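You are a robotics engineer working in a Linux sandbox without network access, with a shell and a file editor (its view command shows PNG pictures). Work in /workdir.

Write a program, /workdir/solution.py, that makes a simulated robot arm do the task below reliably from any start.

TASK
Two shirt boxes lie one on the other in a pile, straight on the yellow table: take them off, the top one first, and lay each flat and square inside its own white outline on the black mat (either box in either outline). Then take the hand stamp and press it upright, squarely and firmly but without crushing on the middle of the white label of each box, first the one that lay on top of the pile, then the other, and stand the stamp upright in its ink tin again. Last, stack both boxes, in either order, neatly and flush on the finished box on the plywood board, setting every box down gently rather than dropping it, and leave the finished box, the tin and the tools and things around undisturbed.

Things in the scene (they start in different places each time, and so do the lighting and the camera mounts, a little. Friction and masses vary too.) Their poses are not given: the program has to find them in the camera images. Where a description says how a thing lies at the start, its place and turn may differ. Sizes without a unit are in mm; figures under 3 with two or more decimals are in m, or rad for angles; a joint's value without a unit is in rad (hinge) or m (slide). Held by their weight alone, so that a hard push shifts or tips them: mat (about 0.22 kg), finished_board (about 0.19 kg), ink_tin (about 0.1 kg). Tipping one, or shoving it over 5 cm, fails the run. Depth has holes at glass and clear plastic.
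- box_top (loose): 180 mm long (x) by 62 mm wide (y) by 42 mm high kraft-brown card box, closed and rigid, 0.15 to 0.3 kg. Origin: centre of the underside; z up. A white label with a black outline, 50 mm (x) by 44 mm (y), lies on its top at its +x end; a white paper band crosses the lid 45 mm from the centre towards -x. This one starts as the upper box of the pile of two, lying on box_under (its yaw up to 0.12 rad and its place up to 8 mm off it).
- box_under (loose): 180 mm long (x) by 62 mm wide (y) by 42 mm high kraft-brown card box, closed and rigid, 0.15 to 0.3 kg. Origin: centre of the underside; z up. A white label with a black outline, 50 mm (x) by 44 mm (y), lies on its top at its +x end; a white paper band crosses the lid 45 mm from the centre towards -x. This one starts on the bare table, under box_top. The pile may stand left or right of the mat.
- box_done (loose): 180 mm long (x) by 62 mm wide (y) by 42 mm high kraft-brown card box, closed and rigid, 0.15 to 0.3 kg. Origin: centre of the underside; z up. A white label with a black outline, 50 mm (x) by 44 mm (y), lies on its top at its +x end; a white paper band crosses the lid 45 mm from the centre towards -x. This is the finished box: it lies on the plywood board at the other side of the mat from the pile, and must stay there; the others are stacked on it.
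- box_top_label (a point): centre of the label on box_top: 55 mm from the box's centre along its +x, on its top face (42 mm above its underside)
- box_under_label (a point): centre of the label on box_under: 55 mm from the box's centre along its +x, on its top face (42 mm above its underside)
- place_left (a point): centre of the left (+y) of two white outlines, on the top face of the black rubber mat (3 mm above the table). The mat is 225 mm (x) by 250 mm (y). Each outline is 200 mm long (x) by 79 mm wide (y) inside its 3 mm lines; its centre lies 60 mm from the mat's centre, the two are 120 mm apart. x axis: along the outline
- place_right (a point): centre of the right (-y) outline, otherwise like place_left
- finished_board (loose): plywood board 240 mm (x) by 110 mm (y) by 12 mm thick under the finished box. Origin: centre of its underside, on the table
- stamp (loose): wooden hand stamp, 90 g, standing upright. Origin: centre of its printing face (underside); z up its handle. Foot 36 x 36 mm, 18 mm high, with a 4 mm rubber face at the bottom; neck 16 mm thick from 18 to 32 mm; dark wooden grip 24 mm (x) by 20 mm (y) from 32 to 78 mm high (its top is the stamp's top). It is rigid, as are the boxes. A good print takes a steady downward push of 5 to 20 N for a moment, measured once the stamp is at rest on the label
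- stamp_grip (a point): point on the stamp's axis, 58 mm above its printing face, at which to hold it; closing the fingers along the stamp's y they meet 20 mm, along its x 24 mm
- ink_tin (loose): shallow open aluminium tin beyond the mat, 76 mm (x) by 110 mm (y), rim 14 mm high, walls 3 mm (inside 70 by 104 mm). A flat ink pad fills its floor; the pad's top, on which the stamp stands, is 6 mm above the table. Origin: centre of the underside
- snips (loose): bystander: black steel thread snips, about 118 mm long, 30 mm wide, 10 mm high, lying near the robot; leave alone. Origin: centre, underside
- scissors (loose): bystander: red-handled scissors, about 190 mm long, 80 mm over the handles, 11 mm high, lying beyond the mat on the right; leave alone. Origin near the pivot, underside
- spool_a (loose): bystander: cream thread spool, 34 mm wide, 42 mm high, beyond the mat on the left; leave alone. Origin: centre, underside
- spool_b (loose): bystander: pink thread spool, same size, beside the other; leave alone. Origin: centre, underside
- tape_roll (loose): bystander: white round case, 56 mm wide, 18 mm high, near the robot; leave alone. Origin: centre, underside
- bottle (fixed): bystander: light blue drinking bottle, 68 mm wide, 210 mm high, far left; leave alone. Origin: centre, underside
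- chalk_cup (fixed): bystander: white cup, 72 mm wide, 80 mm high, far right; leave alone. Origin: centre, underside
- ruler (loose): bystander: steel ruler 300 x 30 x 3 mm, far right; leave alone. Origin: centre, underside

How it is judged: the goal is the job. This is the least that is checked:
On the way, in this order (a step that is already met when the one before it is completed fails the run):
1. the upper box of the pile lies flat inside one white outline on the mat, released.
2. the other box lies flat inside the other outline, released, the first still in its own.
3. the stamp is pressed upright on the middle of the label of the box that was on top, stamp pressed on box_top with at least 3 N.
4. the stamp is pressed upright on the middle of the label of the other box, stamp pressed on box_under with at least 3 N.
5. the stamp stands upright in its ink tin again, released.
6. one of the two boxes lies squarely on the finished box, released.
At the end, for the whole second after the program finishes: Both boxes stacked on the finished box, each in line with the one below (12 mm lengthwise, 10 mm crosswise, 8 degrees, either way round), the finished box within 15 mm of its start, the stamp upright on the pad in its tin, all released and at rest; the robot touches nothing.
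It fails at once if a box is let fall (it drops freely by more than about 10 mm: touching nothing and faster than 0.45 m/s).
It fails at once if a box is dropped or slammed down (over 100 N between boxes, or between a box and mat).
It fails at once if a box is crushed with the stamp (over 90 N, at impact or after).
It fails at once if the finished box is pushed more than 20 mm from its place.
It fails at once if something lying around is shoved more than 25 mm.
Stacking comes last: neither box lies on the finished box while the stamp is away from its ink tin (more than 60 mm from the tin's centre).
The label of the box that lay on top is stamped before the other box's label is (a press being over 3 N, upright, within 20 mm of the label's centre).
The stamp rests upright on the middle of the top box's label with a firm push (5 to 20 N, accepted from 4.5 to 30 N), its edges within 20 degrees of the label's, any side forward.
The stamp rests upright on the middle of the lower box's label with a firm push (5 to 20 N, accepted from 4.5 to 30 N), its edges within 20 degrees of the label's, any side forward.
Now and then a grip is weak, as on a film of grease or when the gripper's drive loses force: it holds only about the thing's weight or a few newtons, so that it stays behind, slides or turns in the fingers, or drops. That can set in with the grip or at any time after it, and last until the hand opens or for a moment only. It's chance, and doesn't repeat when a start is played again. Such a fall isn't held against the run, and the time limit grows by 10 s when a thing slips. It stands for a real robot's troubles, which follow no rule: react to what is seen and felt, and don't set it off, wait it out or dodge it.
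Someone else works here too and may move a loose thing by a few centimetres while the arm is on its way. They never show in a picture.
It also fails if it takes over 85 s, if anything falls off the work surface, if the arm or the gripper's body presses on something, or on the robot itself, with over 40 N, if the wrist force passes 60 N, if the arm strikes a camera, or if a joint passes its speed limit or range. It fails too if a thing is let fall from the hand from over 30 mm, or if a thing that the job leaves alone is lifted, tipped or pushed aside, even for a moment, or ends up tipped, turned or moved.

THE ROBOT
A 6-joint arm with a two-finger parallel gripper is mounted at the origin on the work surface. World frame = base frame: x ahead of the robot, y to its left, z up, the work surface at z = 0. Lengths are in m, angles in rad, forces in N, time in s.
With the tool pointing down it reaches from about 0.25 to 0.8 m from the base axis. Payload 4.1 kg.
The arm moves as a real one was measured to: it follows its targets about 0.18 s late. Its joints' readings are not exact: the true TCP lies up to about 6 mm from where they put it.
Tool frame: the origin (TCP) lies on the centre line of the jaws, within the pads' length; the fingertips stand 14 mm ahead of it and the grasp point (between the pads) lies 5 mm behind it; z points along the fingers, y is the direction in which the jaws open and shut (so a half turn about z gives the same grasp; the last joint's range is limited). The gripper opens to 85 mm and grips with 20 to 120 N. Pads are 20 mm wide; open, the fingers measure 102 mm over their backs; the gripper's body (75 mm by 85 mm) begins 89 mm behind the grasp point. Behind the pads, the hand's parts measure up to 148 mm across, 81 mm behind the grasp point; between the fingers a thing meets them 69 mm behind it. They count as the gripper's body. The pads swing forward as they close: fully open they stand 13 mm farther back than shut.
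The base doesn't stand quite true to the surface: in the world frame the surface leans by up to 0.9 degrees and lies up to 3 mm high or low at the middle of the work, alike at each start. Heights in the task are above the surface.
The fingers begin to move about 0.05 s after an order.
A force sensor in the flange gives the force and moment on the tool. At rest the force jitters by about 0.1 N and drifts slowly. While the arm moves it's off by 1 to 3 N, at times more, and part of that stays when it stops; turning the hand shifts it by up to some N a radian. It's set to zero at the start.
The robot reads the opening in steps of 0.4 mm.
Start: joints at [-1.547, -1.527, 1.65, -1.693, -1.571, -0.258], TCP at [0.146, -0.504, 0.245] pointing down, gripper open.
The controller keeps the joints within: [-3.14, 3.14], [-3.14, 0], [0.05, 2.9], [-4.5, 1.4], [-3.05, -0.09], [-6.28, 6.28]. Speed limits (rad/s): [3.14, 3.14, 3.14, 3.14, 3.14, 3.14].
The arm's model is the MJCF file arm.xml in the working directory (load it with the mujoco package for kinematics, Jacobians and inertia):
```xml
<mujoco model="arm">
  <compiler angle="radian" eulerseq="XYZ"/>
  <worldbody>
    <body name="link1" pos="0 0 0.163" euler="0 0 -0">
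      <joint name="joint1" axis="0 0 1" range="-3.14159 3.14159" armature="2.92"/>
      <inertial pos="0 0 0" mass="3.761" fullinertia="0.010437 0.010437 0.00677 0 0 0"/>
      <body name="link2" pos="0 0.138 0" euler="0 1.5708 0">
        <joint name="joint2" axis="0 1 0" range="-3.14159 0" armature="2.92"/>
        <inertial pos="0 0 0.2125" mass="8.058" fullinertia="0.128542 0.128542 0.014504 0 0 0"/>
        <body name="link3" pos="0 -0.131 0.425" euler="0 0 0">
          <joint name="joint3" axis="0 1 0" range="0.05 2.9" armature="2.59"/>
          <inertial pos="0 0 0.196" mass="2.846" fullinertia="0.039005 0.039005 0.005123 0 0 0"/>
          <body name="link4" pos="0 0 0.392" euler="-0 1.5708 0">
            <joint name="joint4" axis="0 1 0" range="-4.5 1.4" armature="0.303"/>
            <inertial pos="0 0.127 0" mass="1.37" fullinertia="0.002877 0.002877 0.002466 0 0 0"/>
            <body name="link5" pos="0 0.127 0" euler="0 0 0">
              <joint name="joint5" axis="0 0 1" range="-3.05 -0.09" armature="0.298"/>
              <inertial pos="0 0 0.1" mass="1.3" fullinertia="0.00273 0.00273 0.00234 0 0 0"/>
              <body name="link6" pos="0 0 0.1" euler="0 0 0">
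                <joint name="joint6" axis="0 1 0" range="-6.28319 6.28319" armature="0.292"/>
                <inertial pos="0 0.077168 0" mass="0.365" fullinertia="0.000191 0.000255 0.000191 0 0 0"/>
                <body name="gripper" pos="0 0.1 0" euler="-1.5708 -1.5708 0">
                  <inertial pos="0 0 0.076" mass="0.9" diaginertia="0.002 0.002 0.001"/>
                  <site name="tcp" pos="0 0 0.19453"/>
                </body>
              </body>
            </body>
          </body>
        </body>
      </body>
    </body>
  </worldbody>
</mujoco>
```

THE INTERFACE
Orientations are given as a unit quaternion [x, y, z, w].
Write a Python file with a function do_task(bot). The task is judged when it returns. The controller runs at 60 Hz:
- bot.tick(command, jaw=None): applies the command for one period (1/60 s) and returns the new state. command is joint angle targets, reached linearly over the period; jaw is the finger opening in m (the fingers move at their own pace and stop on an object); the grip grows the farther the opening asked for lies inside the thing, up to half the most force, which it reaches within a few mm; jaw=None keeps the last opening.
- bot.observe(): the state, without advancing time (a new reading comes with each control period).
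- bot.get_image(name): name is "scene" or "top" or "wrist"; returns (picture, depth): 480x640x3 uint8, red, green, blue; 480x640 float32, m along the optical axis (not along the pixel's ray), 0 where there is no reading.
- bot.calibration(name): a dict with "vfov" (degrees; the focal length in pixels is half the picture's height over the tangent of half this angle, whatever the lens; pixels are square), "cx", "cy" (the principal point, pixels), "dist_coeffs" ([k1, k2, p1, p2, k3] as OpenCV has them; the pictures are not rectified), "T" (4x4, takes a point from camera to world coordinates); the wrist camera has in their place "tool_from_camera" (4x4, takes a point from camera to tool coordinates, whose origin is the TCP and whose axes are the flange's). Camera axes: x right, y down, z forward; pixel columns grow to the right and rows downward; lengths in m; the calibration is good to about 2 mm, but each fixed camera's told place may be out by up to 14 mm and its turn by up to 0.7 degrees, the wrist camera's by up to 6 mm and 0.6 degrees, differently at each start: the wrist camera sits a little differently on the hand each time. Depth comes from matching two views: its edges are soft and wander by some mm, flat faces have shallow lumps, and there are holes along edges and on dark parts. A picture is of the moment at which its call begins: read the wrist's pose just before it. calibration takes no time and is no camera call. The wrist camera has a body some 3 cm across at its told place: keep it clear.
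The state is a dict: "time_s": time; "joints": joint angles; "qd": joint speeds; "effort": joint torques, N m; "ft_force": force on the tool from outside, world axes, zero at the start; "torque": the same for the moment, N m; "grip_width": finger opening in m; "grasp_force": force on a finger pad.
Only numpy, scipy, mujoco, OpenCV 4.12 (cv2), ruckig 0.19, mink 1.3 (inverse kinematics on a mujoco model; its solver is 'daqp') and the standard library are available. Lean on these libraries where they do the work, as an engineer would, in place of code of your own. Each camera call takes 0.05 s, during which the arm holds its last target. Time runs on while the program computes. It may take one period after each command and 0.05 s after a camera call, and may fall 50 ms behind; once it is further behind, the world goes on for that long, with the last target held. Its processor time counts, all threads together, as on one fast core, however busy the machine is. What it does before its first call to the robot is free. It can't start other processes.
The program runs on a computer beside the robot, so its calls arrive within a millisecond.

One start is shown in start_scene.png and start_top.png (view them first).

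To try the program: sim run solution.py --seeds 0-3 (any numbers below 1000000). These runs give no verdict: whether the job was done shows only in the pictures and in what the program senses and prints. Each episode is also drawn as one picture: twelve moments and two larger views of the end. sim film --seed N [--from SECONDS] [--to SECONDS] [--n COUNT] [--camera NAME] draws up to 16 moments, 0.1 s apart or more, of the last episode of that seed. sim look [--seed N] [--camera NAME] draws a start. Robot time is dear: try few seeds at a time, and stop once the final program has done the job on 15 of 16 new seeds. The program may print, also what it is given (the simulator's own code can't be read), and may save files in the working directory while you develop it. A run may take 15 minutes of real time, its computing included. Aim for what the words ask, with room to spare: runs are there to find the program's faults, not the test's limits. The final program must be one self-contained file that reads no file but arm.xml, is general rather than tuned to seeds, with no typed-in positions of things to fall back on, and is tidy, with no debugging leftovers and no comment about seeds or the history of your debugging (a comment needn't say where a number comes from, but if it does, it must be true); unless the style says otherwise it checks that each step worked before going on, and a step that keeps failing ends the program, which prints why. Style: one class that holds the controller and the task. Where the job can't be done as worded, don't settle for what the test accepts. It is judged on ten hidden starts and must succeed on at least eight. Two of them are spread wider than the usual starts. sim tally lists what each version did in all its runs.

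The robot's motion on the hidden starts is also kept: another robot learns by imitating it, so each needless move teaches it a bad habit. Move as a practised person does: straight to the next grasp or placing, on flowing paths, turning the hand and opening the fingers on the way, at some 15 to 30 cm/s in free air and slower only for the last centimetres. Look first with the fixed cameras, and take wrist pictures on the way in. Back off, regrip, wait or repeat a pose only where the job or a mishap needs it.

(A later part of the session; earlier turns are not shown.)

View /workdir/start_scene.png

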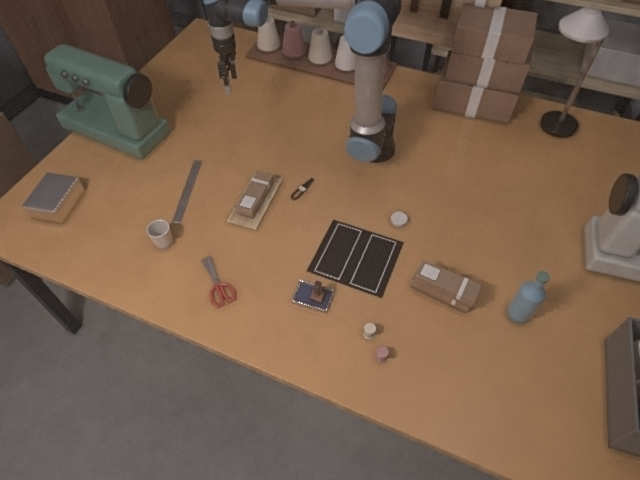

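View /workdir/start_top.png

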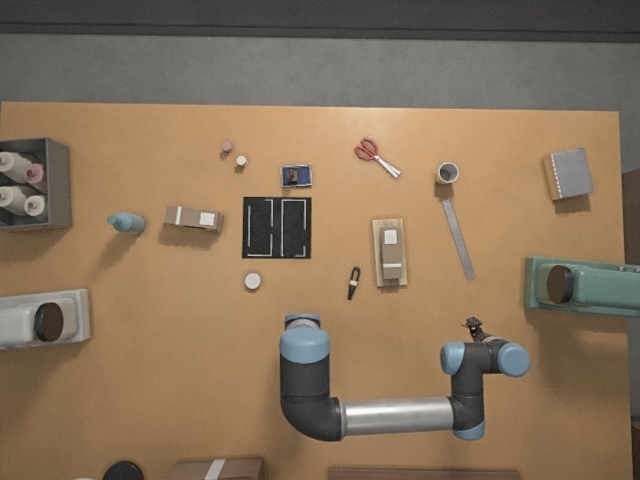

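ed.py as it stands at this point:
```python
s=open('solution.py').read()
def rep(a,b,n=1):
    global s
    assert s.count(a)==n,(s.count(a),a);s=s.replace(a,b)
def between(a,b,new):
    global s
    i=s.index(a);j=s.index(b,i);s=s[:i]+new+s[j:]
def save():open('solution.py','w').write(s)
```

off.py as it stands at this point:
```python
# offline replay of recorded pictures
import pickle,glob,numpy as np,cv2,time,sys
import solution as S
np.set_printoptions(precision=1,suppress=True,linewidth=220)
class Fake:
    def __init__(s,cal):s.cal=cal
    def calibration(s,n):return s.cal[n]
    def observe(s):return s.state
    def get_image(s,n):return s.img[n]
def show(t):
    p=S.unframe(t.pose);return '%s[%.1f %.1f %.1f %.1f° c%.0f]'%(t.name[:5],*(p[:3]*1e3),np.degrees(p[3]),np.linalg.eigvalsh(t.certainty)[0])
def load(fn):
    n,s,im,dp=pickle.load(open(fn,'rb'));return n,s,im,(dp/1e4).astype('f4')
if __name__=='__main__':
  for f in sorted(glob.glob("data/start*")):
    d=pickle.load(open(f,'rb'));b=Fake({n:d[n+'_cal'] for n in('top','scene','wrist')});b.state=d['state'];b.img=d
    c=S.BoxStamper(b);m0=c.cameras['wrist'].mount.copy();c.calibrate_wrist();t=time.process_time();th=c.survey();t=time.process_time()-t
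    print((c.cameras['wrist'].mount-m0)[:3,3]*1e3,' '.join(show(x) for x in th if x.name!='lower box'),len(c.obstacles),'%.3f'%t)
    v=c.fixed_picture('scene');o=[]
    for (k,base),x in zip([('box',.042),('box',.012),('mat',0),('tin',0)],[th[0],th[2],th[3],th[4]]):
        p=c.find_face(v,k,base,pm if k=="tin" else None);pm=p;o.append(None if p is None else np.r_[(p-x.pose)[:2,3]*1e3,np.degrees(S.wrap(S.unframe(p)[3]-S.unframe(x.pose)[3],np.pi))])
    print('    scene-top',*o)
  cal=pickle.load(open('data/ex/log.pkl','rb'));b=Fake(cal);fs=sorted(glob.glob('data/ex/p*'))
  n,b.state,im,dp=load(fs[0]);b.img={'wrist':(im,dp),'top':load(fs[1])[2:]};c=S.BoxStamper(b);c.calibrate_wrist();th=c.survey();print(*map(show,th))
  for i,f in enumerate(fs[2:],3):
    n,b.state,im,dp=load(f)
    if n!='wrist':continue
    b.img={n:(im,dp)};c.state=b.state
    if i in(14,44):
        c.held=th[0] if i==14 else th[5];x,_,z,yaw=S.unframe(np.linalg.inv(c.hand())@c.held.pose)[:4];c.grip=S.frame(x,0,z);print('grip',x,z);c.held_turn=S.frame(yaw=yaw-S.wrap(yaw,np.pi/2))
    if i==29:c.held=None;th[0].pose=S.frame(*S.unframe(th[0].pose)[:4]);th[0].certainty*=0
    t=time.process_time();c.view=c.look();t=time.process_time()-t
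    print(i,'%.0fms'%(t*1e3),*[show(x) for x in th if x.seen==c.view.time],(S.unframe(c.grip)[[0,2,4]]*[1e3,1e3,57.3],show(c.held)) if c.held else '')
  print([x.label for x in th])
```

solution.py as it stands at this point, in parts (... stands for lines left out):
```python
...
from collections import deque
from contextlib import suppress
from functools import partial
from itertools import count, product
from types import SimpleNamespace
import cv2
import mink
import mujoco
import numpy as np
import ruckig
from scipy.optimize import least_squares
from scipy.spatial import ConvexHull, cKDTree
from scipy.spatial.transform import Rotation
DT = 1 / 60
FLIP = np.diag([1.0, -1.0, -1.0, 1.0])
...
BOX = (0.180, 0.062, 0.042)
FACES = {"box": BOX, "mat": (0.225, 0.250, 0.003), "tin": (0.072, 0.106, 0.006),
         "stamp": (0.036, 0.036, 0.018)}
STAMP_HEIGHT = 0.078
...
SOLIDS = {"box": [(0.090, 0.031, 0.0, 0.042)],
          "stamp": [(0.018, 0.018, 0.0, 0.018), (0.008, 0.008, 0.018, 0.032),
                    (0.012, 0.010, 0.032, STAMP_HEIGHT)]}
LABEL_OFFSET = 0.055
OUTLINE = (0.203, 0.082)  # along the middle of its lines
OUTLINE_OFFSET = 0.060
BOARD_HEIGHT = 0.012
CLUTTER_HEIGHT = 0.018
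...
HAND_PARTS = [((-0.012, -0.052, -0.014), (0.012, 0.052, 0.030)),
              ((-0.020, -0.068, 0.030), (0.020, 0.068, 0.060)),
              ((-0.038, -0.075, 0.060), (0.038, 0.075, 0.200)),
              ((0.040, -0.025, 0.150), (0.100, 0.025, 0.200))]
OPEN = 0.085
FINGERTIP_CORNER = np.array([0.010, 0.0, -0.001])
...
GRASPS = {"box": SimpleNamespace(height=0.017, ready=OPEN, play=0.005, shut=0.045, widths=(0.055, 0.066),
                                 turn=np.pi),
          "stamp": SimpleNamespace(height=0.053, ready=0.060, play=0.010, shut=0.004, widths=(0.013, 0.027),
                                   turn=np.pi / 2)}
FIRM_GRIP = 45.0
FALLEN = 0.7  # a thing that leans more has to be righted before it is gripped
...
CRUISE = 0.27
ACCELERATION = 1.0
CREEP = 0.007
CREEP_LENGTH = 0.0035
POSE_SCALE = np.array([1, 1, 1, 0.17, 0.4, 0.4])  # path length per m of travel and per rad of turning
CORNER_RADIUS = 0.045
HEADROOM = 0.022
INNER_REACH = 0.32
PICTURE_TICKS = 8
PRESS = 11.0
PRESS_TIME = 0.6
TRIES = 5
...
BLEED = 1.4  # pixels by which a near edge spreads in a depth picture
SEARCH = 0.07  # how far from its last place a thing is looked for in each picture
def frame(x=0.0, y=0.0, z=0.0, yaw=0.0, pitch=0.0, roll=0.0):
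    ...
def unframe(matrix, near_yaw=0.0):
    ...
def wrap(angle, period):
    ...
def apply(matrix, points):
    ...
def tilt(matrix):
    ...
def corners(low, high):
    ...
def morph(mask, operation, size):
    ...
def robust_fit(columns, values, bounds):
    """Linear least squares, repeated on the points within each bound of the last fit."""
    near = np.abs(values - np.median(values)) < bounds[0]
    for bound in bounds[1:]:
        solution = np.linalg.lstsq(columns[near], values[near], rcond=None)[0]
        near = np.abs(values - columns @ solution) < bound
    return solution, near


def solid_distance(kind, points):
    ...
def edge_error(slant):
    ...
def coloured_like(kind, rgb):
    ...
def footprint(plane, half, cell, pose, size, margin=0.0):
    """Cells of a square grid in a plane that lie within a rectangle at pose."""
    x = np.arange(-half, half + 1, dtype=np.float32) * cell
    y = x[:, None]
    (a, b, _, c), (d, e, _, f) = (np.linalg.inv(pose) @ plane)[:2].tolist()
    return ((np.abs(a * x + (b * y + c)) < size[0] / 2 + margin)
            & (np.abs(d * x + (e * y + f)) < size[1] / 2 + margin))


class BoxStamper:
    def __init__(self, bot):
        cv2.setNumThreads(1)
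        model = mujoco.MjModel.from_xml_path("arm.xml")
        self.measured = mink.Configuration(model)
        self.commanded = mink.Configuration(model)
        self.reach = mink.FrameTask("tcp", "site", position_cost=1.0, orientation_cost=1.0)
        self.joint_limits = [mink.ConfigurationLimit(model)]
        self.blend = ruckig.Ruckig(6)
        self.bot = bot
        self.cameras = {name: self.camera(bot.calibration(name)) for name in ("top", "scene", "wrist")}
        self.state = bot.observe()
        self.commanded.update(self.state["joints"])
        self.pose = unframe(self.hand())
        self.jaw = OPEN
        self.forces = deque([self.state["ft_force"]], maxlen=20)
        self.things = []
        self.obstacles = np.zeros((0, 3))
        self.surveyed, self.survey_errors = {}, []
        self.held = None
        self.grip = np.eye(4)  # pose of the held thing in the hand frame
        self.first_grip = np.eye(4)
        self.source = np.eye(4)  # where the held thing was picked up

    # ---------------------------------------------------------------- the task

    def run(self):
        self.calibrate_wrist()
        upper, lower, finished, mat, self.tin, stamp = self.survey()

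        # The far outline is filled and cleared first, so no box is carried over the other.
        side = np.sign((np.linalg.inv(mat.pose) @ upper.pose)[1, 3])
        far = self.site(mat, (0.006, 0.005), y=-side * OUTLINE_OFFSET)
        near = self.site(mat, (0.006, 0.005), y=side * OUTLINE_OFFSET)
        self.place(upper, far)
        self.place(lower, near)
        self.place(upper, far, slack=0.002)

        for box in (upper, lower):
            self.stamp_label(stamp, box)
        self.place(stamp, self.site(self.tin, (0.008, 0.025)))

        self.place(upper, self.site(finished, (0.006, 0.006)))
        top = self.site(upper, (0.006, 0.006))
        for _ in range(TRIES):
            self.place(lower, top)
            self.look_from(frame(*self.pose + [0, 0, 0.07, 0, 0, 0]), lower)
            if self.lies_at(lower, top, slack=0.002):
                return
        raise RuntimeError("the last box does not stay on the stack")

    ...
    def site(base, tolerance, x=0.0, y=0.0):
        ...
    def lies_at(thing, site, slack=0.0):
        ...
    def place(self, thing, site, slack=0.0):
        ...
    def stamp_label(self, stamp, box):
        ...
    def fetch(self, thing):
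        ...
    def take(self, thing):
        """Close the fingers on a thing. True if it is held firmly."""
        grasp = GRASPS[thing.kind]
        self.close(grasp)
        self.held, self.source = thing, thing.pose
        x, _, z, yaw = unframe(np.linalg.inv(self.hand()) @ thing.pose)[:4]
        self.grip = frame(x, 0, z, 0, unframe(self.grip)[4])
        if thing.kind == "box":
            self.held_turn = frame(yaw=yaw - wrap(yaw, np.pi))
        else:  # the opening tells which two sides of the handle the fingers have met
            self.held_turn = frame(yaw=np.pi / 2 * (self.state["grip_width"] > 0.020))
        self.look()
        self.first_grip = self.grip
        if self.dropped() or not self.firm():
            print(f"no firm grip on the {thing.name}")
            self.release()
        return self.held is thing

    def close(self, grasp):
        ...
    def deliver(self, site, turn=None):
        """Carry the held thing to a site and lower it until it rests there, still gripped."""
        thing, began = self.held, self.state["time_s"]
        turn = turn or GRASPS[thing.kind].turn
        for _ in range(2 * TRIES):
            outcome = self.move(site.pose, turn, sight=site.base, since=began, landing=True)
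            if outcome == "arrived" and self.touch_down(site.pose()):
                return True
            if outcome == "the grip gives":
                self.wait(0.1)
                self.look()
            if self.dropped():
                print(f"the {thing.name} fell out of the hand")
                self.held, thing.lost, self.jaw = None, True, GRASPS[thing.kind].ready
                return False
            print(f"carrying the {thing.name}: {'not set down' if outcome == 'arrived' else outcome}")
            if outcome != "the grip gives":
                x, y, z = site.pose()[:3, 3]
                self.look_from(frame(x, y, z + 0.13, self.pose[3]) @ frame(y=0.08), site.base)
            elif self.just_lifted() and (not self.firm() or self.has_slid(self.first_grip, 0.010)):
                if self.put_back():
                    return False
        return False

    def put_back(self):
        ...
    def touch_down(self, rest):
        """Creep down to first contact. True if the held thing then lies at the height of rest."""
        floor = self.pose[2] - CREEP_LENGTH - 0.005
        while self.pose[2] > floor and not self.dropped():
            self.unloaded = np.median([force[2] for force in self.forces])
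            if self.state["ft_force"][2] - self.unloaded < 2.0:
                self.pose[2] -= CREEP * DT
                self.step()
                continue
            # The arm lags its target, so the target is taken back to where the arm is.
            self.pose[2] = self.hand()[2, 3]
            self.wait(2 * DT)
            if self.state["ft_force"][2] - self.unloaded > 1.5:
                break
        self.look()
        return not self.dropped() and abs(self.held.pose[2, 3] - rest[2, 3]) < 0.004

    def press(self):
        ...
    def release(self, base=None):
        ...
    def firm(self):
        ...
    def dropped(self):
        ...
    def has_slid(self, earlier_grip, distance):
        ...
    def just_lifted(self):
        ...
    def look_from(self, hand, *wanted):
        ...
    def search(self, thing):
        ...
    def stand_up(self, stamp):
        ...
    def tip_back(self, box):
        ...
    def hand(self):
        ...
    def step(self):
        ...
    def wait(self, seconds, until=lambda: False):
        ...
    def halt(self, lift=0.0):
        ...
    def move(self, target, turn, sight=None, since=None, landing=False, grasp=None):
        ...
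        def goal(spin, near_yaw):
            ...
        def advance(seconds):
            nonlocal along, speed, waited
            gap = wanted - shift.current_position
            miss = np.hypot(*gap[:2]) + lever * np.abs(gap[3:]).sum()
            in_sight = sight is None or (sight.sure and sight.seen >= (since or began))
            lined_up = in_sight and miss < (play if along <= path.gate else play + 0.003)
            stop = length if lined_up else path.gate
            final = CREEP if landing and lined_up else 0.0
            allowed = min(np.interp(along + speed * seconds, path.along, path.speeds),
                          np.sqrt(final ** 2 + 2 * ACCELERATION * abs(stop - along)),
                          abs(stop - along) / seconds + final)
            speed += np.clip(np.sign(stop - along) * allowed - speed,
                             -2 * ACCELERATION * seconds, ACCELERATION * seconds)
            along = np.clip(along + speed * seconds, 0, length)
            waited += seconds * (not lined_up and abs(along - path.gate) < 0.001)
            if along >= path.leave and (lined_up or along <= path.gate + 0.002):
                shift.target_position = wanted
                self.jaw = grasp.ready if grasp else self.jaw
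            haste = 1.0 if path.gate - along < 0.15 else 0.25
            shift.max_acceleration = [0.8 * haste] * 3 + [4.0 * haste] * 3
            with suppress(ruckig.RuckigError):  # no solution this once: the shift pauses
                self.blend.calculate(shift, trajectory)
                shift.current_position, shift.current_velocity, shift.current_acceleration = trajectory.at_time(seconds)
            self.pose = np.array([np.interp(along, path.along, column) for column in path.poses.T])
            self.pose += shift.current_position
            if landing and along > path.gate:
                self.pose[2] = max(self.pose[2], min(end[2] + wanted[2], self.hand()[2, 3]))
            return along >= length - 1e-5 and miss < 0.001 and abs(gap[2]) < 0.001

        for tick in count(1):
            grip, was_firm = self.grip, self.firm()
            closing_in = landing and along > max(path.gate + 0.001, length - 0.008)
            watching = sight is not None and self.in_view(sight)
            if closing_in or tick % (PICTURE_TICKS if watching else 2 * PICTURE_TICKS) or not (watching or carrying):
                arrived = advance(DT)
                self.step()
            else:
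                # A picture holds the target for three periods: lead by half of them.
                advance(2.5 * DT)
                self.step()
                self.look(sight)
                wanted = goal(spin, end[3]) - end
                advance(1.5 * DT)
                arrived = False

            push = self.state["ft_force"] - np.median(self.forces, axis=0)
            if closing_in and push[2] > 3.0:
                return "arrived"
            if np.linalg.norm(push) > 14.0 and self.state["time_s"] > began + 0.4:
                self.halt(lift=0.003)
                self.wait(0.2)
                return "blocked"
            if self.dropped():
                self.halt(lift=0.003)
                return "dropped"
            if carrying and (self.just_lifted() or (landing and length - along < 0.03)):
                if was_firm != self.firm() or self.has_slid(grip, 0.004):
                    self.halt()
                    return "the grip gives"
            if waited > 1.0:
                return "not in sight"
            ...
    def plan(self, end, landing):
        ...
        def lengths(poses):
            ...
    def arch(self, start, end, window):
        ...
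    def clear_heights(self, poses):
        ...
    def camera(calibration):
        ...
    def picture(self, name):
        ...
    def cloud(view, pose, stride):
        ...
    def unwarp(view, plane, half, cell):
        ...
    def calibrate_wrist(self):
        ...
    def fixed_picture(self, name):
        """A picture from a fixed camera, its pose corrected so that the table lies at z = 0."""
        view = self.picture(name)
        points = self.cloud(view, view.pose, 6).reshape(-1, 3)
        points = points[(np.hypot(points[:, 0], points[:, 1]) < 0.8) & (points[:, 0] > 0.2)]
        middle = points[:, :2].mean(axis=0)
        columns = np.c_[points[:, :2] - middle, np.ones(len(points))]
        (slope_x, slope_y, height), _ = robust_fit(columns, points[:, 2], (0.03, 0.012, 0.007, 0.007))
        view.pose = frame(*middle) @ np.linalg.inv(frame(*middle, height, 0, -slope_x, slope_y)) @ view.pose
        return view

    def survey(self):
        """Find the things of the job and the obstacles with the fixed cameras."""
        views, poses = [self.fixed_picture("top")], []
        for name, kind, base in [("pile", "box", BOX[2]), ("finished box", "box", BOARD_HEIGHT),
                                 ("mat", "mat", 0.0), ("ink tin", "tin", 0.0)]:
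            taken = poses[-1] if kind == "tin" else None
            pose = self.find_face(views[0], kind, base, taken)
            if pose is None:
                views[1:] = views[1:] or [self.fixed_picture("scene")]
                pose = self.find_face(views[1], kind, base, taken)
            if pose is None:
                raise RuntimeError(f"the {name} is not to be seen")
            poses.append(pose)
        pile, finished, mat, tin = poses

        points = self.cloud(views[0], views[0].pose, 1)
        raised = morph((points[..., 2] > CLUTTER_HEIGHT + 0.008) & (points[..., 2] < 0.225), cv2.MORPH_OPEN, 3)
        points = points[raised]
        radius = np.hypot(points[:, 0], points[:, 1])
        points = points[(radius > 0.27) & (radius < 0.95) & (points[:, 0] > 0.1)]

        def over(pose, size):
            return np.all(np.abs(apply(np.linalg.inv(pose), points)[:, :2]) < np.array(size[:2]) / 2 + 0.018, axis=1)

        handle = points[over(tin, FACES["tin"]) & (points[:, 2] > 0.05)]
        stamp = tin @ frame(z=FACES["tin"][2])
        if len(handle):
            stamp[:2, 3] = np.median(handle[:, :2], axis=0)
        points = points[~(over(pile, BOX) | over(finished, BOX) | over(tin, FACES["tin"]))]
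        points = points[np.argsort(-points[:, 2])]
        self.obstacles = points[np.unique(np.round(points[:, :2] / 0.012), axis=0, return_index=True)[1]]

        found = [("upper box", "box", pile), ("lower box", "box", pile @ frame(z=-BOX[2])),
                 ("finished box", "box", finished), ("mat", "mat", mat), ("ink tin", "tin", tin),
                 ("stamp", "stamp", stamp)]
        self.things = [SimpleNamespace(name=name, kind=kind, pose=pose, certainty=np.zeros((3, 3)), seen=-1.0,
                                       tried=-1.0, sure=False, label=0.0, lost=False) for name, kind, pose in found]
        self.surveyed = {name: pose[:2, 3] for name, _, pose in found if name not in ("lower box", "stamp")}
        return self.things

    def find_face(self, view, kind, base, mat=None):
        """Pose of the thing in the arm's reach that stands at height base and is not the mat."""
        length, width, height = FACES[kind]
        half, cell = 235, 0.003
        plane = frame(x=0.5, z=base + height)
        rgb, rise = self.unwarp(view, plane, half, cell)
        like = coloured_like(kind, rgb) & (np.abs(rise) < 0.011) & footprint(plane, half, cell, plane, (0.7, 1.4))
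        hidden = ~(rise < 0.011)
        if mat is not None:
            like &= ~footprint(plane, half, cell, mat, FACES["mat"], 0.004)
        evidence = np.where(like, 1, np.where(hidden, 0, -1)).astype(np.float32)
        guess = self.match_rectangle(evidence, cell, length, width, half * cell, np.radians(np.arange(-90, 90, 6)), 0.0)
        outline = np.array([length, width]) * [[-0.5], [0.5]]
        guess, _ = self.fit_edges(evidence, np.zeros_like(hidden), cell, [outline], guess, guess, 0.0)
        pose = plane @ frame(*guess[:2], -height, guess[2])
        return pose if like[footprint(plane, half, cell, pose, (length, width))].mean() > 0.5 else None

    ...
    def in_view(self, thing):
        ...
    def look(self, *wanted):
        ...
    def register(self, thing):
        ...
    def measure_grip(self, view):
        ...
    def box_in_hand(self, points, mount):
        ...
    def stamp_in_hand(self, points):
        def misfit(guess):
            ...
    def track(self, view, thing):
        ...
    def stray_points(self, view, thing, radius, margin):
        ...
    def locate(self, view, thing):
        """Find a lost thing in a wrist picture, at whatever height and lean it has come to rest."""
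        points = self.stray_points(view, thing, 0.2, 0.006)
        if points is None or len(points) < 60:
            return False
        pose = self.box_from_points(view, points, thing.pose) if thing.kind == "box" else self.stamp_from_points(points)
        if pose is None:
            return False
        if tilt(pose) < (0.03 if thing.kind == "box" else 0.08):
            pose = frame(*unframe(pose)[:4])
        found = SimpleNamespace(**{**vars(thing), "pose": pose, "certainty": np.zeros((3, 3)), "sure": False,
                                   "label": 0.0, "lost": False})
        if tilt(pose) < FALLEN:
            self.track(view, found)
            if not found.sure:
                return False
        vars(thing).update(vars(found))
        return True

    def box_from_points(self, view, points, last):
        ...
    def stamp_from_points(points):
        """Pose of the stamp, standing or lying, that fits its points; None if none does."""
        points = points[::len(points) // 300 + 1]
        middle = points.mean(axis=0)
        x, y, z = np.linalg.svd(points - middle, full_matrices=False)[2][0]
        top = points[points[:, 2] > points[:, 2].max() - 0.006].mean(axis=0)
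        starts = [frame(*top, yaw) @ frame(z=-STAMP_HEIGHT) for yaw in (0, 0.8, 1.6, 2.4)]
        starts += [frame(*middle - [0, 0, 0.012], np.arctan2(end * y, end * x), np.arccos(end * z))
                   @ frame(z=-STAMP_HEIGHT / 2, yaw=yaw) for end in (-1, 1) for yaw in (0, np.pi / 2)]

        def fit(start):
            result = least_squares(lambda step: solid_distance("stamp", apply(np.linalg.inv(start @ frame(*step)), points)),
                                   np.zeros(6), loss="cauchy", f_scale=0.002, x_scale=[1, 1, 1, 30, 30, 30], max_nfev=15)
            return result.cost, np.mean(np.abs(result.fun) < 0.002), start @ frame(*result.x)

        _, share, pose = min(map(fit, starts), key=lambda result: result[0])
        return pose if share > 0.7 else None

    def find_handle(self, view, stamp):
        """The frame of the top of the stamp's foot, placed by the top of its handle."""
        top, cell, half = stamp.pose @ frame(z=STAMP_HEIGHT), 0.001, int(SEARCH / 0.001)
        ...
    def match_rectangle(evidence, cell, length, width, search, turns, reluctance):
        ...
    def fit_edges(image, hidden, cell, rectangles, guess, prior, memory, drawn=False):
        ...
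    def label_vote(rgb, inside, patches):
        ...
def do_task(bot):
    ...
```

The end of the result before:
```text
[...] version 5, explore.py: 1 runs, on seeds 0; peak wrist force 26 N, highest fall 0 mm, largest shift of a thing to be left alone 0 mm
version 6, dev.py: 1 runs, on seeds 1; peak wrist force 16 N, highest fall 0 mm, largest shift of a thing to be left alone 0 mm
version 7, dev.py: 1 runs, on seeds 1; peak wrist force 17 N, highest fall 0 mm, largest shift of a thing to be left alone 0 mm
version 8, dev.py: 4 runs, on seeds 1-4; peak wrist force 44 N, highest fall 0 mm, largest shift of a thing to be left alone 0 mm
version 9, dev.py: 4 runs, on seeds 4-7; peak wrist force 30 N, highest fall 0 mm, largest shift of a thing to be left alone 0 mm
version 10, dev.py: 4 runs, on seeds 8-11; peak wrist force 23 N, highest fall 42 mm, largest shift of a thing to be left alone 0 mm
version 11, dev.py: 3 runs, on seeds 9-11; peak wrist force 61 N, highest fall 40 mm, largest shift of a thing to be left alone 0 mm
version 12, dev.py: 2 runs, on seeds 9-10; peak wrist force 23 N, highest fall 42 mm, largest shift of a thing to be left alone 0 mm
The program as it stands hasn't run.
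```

```bash
cd /workdir && cat -n solution.py | sed -n '305,312p;786,884p;1099,1130p'
```

```text
   305	                print(f"the {thing.name} fell out of the hand")
   306	                self.held, thing.lost, self.jaw = None, True, GRASPS[thing.kind].ready
   307	                return False
   308	            print(f"carrying the {thing.name}: {'not set down' if outcome == 'arrived' else outcome}")
   309	            if outcome != "the grip gives":
   310	                x, y, z = site.pose()[:3, 3]
   311	                self.look_from(frame(x, y, z + 0.13, self.pose[3]) @ frame(y=0.08), site.base)
   312	            elif self.just_lifted() and (not self.firm() or self.has_slid(self.first_grip, 0.010)):
   786	        guess = self.match_rectangle(evidence, cell, length, width, half * cell, np.radians(np.arange(-90, 90, 6)), 0.0)
   787	        outline = np.array([length, width]) * [[-0.5], [0.5]]
   788	        guess, _ = self.fit_edges(evidence, np.zeros_like(hidden), cell, [outline], guess, guess, 0.0)
   789	        pose = plane @ frame(*guess[:2], -height, guess[2])
   790	        return pose if like[footprint(plane, half, cell, pose, (length, width))].mean() > 0.5 else None
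   791	
   792	    # ---------------------------------------------------------------- tracking
   793	
   794	    def in_view(self, thing):
   795	        x, y, z = apply(np.linalg.inv(self.hand() @ self.cameras["wrist"].mount), thing.pose[:3, 3])
   796	        margin = FACES[thing.kind][0] / 3
   797	        standing = thing is not self.held and not thing.lost and tilt(thing.pose) < FALLEN
   798	        return standing and abs(x) < 0.75 * z + margin and abs(y) < 0.55 * z + margin
   799	
   800	    def look(self, *wanted):
   801	        """Take a wrist picture; update the grip and two things in view, the wanted ones first."""
   802	        view = self.picture("wrist")
   803	        if self.held is not None and not self.dropped():
   804	            self.measure_grip(view)
   805	        names = [thing.name for thing in wanted if thing is not None]
   806	        shown = sorted(filter(self.in_view, self.things), key=lambda thing: (thing.name not in names, thing.tried))
   807	        for thing in shown[:2]:
   808	            if tilt(view.hand) > (FALLEN if thing.name in names else 0.25):
   809	                continue
   810	            thing.tried = view.time
   811	            self.track(view, thing)
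   812	            if thing.sure and thing.name in self.surveyed:
   813	                self.register(thing)
   814	        return view
   815	
   816	    def register(self, thing):
   817	        """Move what only the fixed camera has seen by its error, as the wrist camera finds it."""
   818	        before = np.median(self.survey_errors or [np.zeros(2)], axis=0)
   819	        self.survey_errors.append(thing.pose[:2, 3] - self.surveyed.pop(thing.name))
   820	        change = np.median(self.survey_errors, axis=0) - before
   821	        self.obstacles[:, :2] += change
   822	        for other in self.things:
   823	            if other.seen < 0:
   824	                other.pose = frame(*change) @ other.pose
   825	
   826	    def measure_grip(self, view):
   827	        """Pose of the held thing in the hand, from its profile midway between the fingers."""
   828	        mount = self.cameras["wrist"].mount
   829	        points = self.cloud(view, mount, 2)[:, 130:190].reshape(-1, 3)
   830	        points = points[(np.abs(points[:, 1]) < 0.005) & (points[:, 2] < 0.07)]
   831	        x, z, pitch = self.box_in_hand(points, mount) if self.held.kind == "box" else self.stamp_in_hand(points)
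   832	        if abs(pitch) < 0.025:  # within the camera's own error: the thing is level
   833	            x, pitch = x + np.sin(pitch) * GRASPS[self.held.kind].height, 0.0
   834	        self.grip = frame(x, 0, z, 0, pitch)
   835	        self.held.pose = view.hand @ self.grip @ self.held_turn
   836	
   837	    def box_in_hand(self, points, mount):
   838	        middle = points[(points[:, 0] > -0.03) & (points[:, 0] < 0.05)]
   839	        if len(middle) < 50:
   840	            return unframe(self.grip)[[0, 2, 4]]
   841	        (slope, top), _ = robust_fit(np.c_[middle[:, 0], np.ones(len(middle))], middle[:, 2], (0.02, 0.004, 0.002))
   842	        lid = frame(z=top, pitch=-np.arctan(slope))
   843	        centre = (np.linalg.inv(lid) @ self.grip)[0, 3]
   844	        along, _, height = apply(np.linalg.inv(lid), points).T
   845	        on_lid = np.abs(height) < 0.0025
   846	        if np.any(on_lid) and np.any((along > along[on_lid].max()) & (height < 0)):
   847	            end = np.percentile(along[on_lid], 99.5)
   848	            centre = end - edge_error((mount[0, 3] - end) / (mount[2, 3] - top)) - BOX[0] / 2
   849	        x, _, z = apply(lid, np.array([centre, 0, -BOX[2]]))
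   850	        return x, z, -np.arctan(slope)
   851	
   852	    def stamp_in_hand(self, points):
   853	        def misfit(guess):
   854	            pose = frame(guess[0], 0, guess[1], 0, guess[2]) @ self.held_turn
   855	            return solid_distance("stamp", apply(np.linalg.inv(pose), points))
   856	
   857	        last = unframe(self.grip)[[0, 2, 4]]
   858	        points = points[(np.abs(points[:, 0]) < 0.06) & (points[:, 2] > -0.1)][::4]
   859	        slides = [last - [0, slide, 0] for slide in np.r_[0, np.arange(-0.012, 0.045, 0.003)]]
   860	        guess = max(slides, key=lambda guess: np.sum(np.abs(misfit(guess)) < 0.002))
   861	        points = points[np.abs(misfit(guess)) < 0.008]
   862	        if len(points) < 10:
   863	            return last
   864	        return least_squares(misfit, guess, loss="cauchy", f_scale=0.0007, x_scale=[1, 1, 20], ftol=0.02, max_nfev=8).x
   865	
   866	    def track(self, view, thing):
   867	        """Update a thing's pose from the visible edges of its face."""
   868	        length, width, height = FACES[thing.kind]
   869	        face = thing.pose @ frame(z=height)
   870	        cell, search, turns = max(length, 0.1) / 120, SEARCH, np.radians(np.arange(-25, 26, 5))
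   871	        if thing.kind == "stamp":
   872	            face = self.find_handle(view, thing)
   873	            search, turns = 0.004, np.radians(np.arange(-45, 45, 5))
   874	            if face is None:
   875	                return
   876	        half = int((max(length, width) / 2 + search + 0.012) / cell)
   877	        within = partial(footprint, face, half, cell)
   878	        enough = (0.00005 if thing.kind == "stamp" else 0.0022) / cell ** 2
   879	        rgb, rise = self.unwarp(view, face, half, cell)
   880	        if thing.kind != "stamp":
   881	            level = rise[within(face, (length, width), 0) & coloured_like(thing.kind, rgb) & (np.abs(rise) < 0.016)]
   882	            if len(level) < enough / 3:
   883	                return
   884	            if abs(np.median(level)) > 0.0007:
  1099	    @staticmethod
  1100	    def label_vote(rgb, inside, patches):
  1101	        """Above zero if the +x end of a lid looks white beside its middle or the -x end does not."""
  1102	        whiteness = []
  1103	        for patch in patches:
  1104	            shown = rgb[patch & inside]
  1105	            whiteness.append(shown[:, 2].mean() / shown[:, 0].mean() if len(shown) > 0.3 * patch.sum() else np.nan)
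  1106	        ahead, middle, behind = whiteness
  1107	        return np.nansum([ahead - middle - 0.08, middle + 0.08 - behind, ahead - behind])
  1108	
  1109	
  1110	def do_task(bot):
  1111	    try:
  1112	        BoxStamper(bot).run()
  1113	    except RuntimeError as reason:
  1114	        print(f"stopped: {reason}")
```

```bash
cd /workdir && cat > e.py <<'EOF'
from ed import *
rep('''        near = np.abs(values - columns @ solution) < bound
    return solution, near
''','''        near = np.abs(values - columns @ solution) < bound
    return solution
''')
rep("(slope_x, slope_y, height), _ = robust_fit","slope_x, slope_y, height = robust_fit")
rep("(slope, top), _ = robust_fit","slope, top = robust_fit")
between("        self.things = []\n","    # ---------------------------------------------------------------- the task",'''        self.unloaded = 0.0  # upward force reading just before the last contact
        self.things, self.tin = [], None
        self.obstacles = np.zeros((0, 3))
        self.surveyed, self.survey_errors = {}, []
        self.held = None
        self.grip = np.eye(4)  # pose of the held thing in the hand frame, but for held_turn
        self.held_turn = np.eye(4)
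        self.source, self.source_grip = np.eye(4), np.eye(4)  # where it last rested, and the grip then

''')
rep("        self.first_grip = self.grip\n","        self.source_grip = self.grip\n")
rep("self.has_slid(self.first_grip, 0.010)","self.has_slid(self.source_grip, 0.010)")
rep('''            if outcome == "arrived" and self.touch_down(site.pose()):
                return True
''','''            if outcome == "arrived" and self.touch_down(site.pose()):
                self.source, self.source_grip = thing.pose, self.grip
                return True
''')
rep('''        floor = self.pose[2] - CREEP_LENGTH - 0.005
        while self.pose[2] > floor and not self.dropped():
''','''        floor, deadline = self.pose[2] - CREEP_LENGTH - 0.005, self.state["time_s"] + 3.0
        while self.pose[2] > floor and self.state["time_s"] < deadline and not self.dropped():
''')
rep('''            if waited > 1.0:
''','''            if waited > 1.0 or self.state["time_s"] > began + 10.0:
''')
rep('''        side = np.sign((np.linalg.inv(mat.pose) @ upper.pose)[1, 3])''','''        side = np.copysign(1, (np.linalg.inv(mat.pose) @ upper.pose)[1, 3])''')
between("        self.things = [SimpleNamespace(name=name","        self.surveyed = {name",'''        self.things = [self.new_thing(*entry) for entry in found]
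''')
rep('''    def find_face(self, view''','''    @staticmethod
    def new_thing(name, kind, pose):
        return SimpleNamespace(name=name, kind=kind, pose=pose,
                               certainty=np.zeros((3, 3)),  # information on (x, y, yaw) from recent pictures
                               sure=False,  # the wrist camera has fixed all three
                               seen=-1.0, tried=-1.0,  # when it was last found, and last looked for
                               label=0.0,  # votes for the label lying at the +x end
                               lost=False)

    def find_face(self, view''')
rep('''        found = SimpleNamespace(**{**vars(thing), "pose": pose, "certainty": np.zeros((3, 3)), "sure": False,
                                   "label": 0.0, "lost": False})
''','''        found = self.new_thing(thing.name, thing.kind, pose)
        found.seen = view.time
''')
between("        def fit(start):","        _, share, pose",'''        def misfit(step, start):
            return solid_distance("stamp", apply(np.linalg.inv(start @ frame(*step)), points))

        def fit(start):
            result = least_squares(misfit, np.zeros(6), args=(start,), loss="cauchy", f_scale=0.002,
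                                   x_scale=[1, 1, 1, 30, 30, 30], max_nfev=15)
            return result.cost, np.mean(np.abs(result.fun) < 0.002), start @ frame(*result.x)

''')
save()
EOF
python e.py && awk 'length>120{print FILENAME": "FNR}' solution.py; python -c "import solution"; cat > plans.txt <<'EOF'
[[dict(who='stamp',d=.05),dict(who='lower box',d=.1,after=28)],[dict(who='upper box',d=.09)]]
EOF
rm -rf data/claim_*; python mkdev.py fault.py; sim run dev.py --seeds 9-10
```

```text
seed 9: ran (39.89 s, 0.24 s of it while the program computed)
  peaks (forces smoothed over 0.04 s; joint_speed as a share of its limit): {'wrist_N': 22.45, 'joint_speed': 0.41}; upsets: ['mat was moved 22 mm at 5.9 s']
  printed:
    LOG data/run_1799220728_2144
    PLAN [{'who': 'upper box', 'd': 0.09}]
    5.69 INJECT
    5.97 JUMP 21 mm mat[491.4 -8.1 0.8 1.2d t0.0] pic 16
    5.97 SLID [ -2.8 -54.4] 0.0 pic 16
    the upper box fell out of the hand
    10.51 touch True upper box [-0.1  0.1 -0.7] 0.0 w 59.6
    16.19 touch True lower box [-0.1  0.   0.5] 0.0 w 59.6
    21.04 touch True stamp [-0.  -0.  -0.3] -0.0 w 21.9
    21.98 press True 10.8 N
    24.04 touch True stamp [ 0.1 -0.  -0.5] -0.0 w 21.9
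    24.99 press True 11.1 N
    27.18 touch True stamp [ 0.  -0.   0.4] 0.0 w 21.9
    31.98 touch True upper box [-0.1  0.1  0.2] -0.0 w 60.3
    37.48 touch True lower box [-0.   0.1  0.3] -0.0 w 60.3
    38.59 DONE
    upper box[481.0 -267.2 53.4 7.9d t0.0] lower box[480.2 -266.9 95.7 7.9d t0.0] finished box[482.9 -266.7 11.5 7.7d t0.0] mat[496.7 -6.7 0.4 1.3d t0.0] ink tin[693.7 92.5 2.1 4.8d t0.0] stamp[694.9 92.2 8.3 -83.4d t0.0]
seed 10: ran (57.83 s, 0.47 s of it while the program computed)
  peaks (forces smoothed over 0.04 s; joint_speed as a share of its limit): {'wrist_N': 25.4, 'joint_speed': 0.48}
  printed:
    LOG data/run_1799220728_2142
    PLAN [{'who': 'stamp', 'd': 0.05}, {'who': 'lower box', 'd': 0.1, 'after': 28}]
    6.10 touch True upper box [-0.2  0.   0.9] 0.0 w 59.6
    11.38 touch True lower box [-0.8  0.1 -0.7] 0.0 w 59.6
    14.30 INJECT
    14.60 SLID [ -4.4 -40.8] 3.2 pic 55
    14.75 JUMP 7 mm ink tin[642.5 -46.8 0.5 -9.2d t0.0] pic 56
    the stamp fell out of the hand
    the stamp has fallen over
    18.75 SLID [-1.3  0.1] -2.0 pic 59
    22.85 touch True stamp [-0.2 -0.   2. ] -0.0 w 20.4
    28.40 touch True stamp [ 0.1 -0.1 -0.8] 0.0 w 21.9
    29.20 press True 11.0 N
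    31.32 touch True stamp [ 0.1 -0.  -0.7] 0.0 w 21.9
    32.15 press True 11.1 N
    34.35 touch True stamp [ 0.   0.1 -0.2] 0.0 w 21.9
    37.38 SLID [-0.5 -4.1] 0.0 pic 123
    carrying the upper box: the grip gives
    41.08 touch True upper box [-0.8 -0.  -0.4] 0.0 w 59.6
    45.08 INJECT
    the lower box fell out of the hand
    the lower box has fallen over
    55.42 touch True lower box [-0.5 -0.  -0.2] 0.0 w 59.6
    56.53 DONE
    upper box[540.8 366.4 57.9 2.5d t0.0] lower box[540.3 366.3 99.9 2.5d t0.0] finished box[540.6 365.7 16.0 2.8d t0.0] mat[456.2 -27.6 0.8 -4.4d t0.0] ink tin[641.0 -46.8 0.1 -9.4d t0.0] stamp[643.2 -47.3 6.1 173.5d t0.0]
seed 9 drawn, picture: /workdir/pics/film_36_9.png
seed 10 drawn, picture: /workdir/pics/film_36_10.png
2 run
```

View /workdir/pics/film_36_10.png

```bash
cd /workdir && sim film --seed 10 --from 44.8 --to 53 --n 16
```

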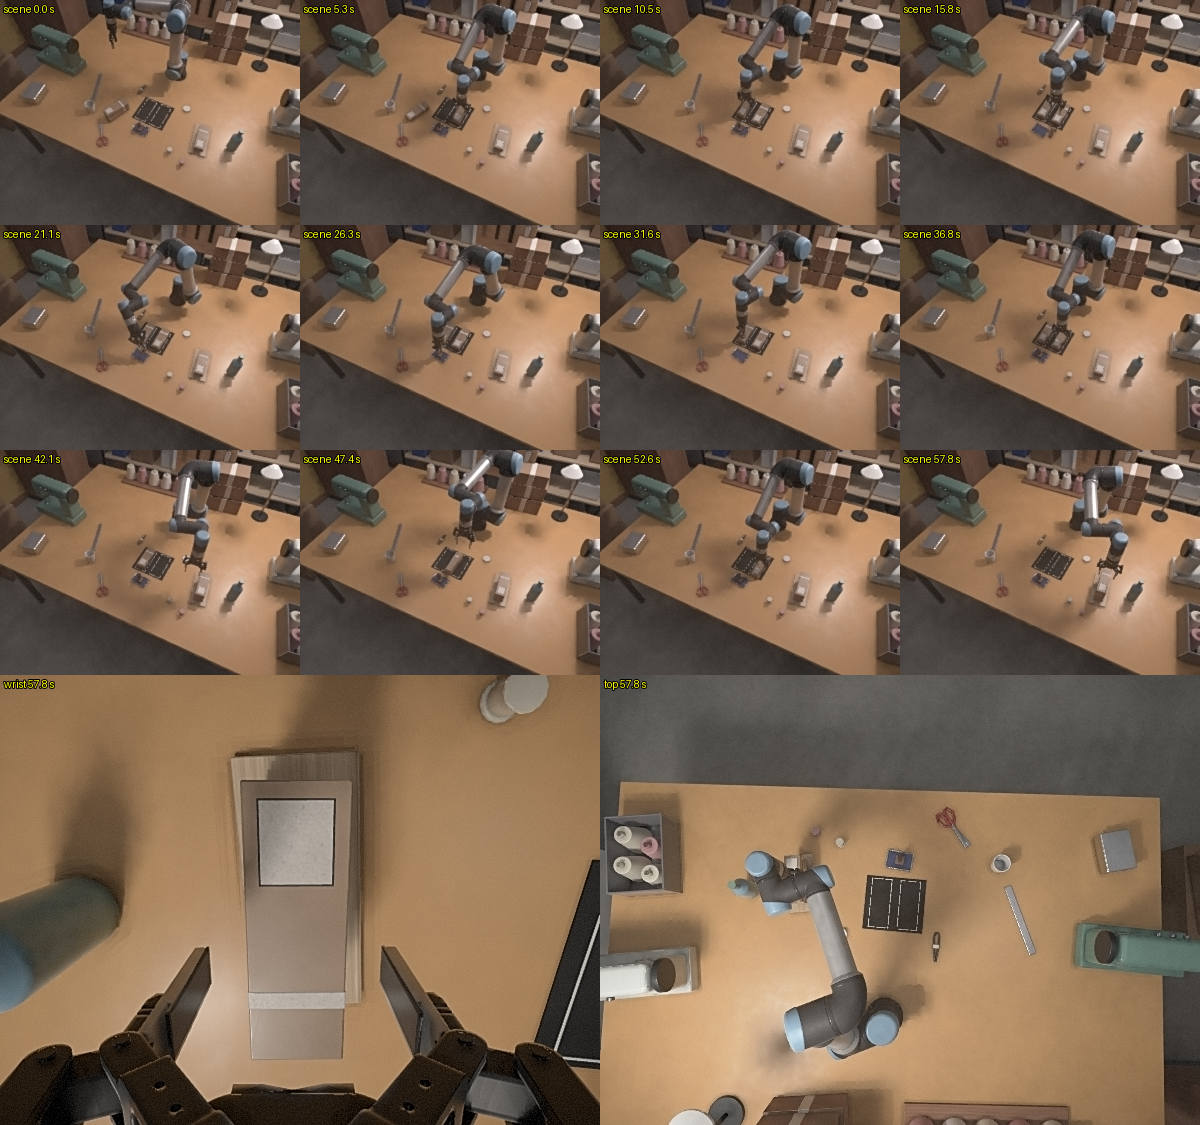

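```text
picture: /workdir/pics/part_2_10.png
```

View /workdir/pics/part_2_10.png

```bash
cd /workdir && sim tally | tail -3; cat insp.py; cat key.py
```

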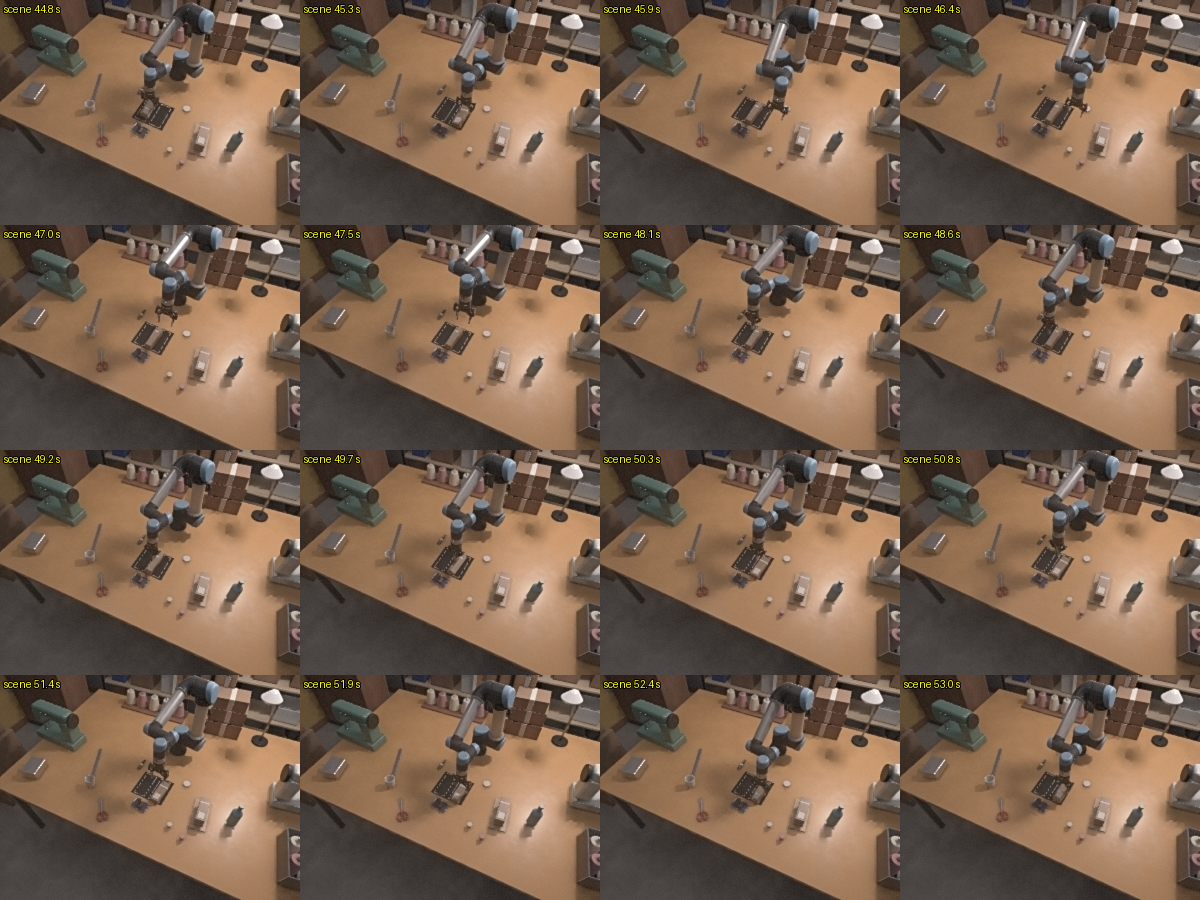

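```text
version 12, dev.py: 2 runs, on seeds 9-10; peak wrist force 23 N, highest fall 42 mm, largest shift of a thing to be left alone 0 mm
version 13, dev.py: 2 runs, on seeds 9-10; peak wrist force 25 N, highest fall 44 mm, largest shift of a thing to be left alone 0 mm
The program as it stands hasn't run.

def _after(c):
    up,lo,fin=c.things[:3];F=fin.pose.copy();y0=unframe(F)[3];inv=np.linalg.inv(F)
    sy=np.sign((inv@c.things[3].pose)[1,3]);sx=np.sign(inv[0,3])
    for axis,cam in((1,apply(F,np.array([0,sy*.17,0]))),(0,apply(F,np.array([sx*.23,0,0])))):
        yaw=c.pose[3]+(wrap(np.arctan2(*(F[:2,3]-cam[:2])[::-1])+np.pi/2-c.pose[3],np.pi))
        H=frame(*cam[:2],.17,yaw)@frame(x=-.06);c.move(lambda:H@c.grip,2*np.pi);c.wait(.3);v=c.picture('wrist')
        P=apply(inv,c.cloud(v,v.pose,1).reshape(-1,3));o=[]
        for k in range(3):
            Q=P[(P[:,2]>k*.042+.012)&(P[:,2]<k*.042+.032)]
            if axis:o.append([np.median(Q[(abs(Q[:,0]-x)<.015)&(abs(Q[:,1]-sy*.031)<.015),1]) for x in(-.06,.06)])
            else:o.append([np.median(Q[(abs(Q[:,1])<.02)&(abs(Q[:,0]-sx*.09)<.02),0])])
        print('INSPECT','across' if axis else 'along',(np.diff(o,axis=0)*1e3).round(1).tolist())
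# wrist pictures at the two presses and when leaving the mat for the stamp, one row per run
from off import *
import lg
rows=[]
for k in sys.argv[1:]:
    r=lg.read(lg.find(k));row=[]
    F=r.F[:,2];st=[l for l in r.looks if l[5]=='stamp']
    pr=[l for l in st if F[min(np.searchsorted(r.t,l[2]-.02),len(F)-1)]>8 and F[np.searchsorted(r.t,l[2]-.5)]>6]
    for l in pr[:2]:row.append(cv2.resize(load(r.dir+'/p%03d.pkl'%l[1])[2][170:330,230:410,::-1],(360,320),interpolation=2))
    for dt in(.7,):
        l=min(st,key=lambda l:abs(l[2]-pr[0][2]-dt));row.append(cv2.resize(load(r.dir+'/p%03d.pkl'%l[1])[2][...,::-1],(427,320),interpolation=3))
    row.append(cv2.resize(load(r.dir+'/p%03d.pkl'%r.looks[-1][1])[2][...,::-1],(427,320),interpolation=3))
    rows.append(np.hstack(row))
cv2.imwrite('pics/m.png',np.vstack(rows))
```

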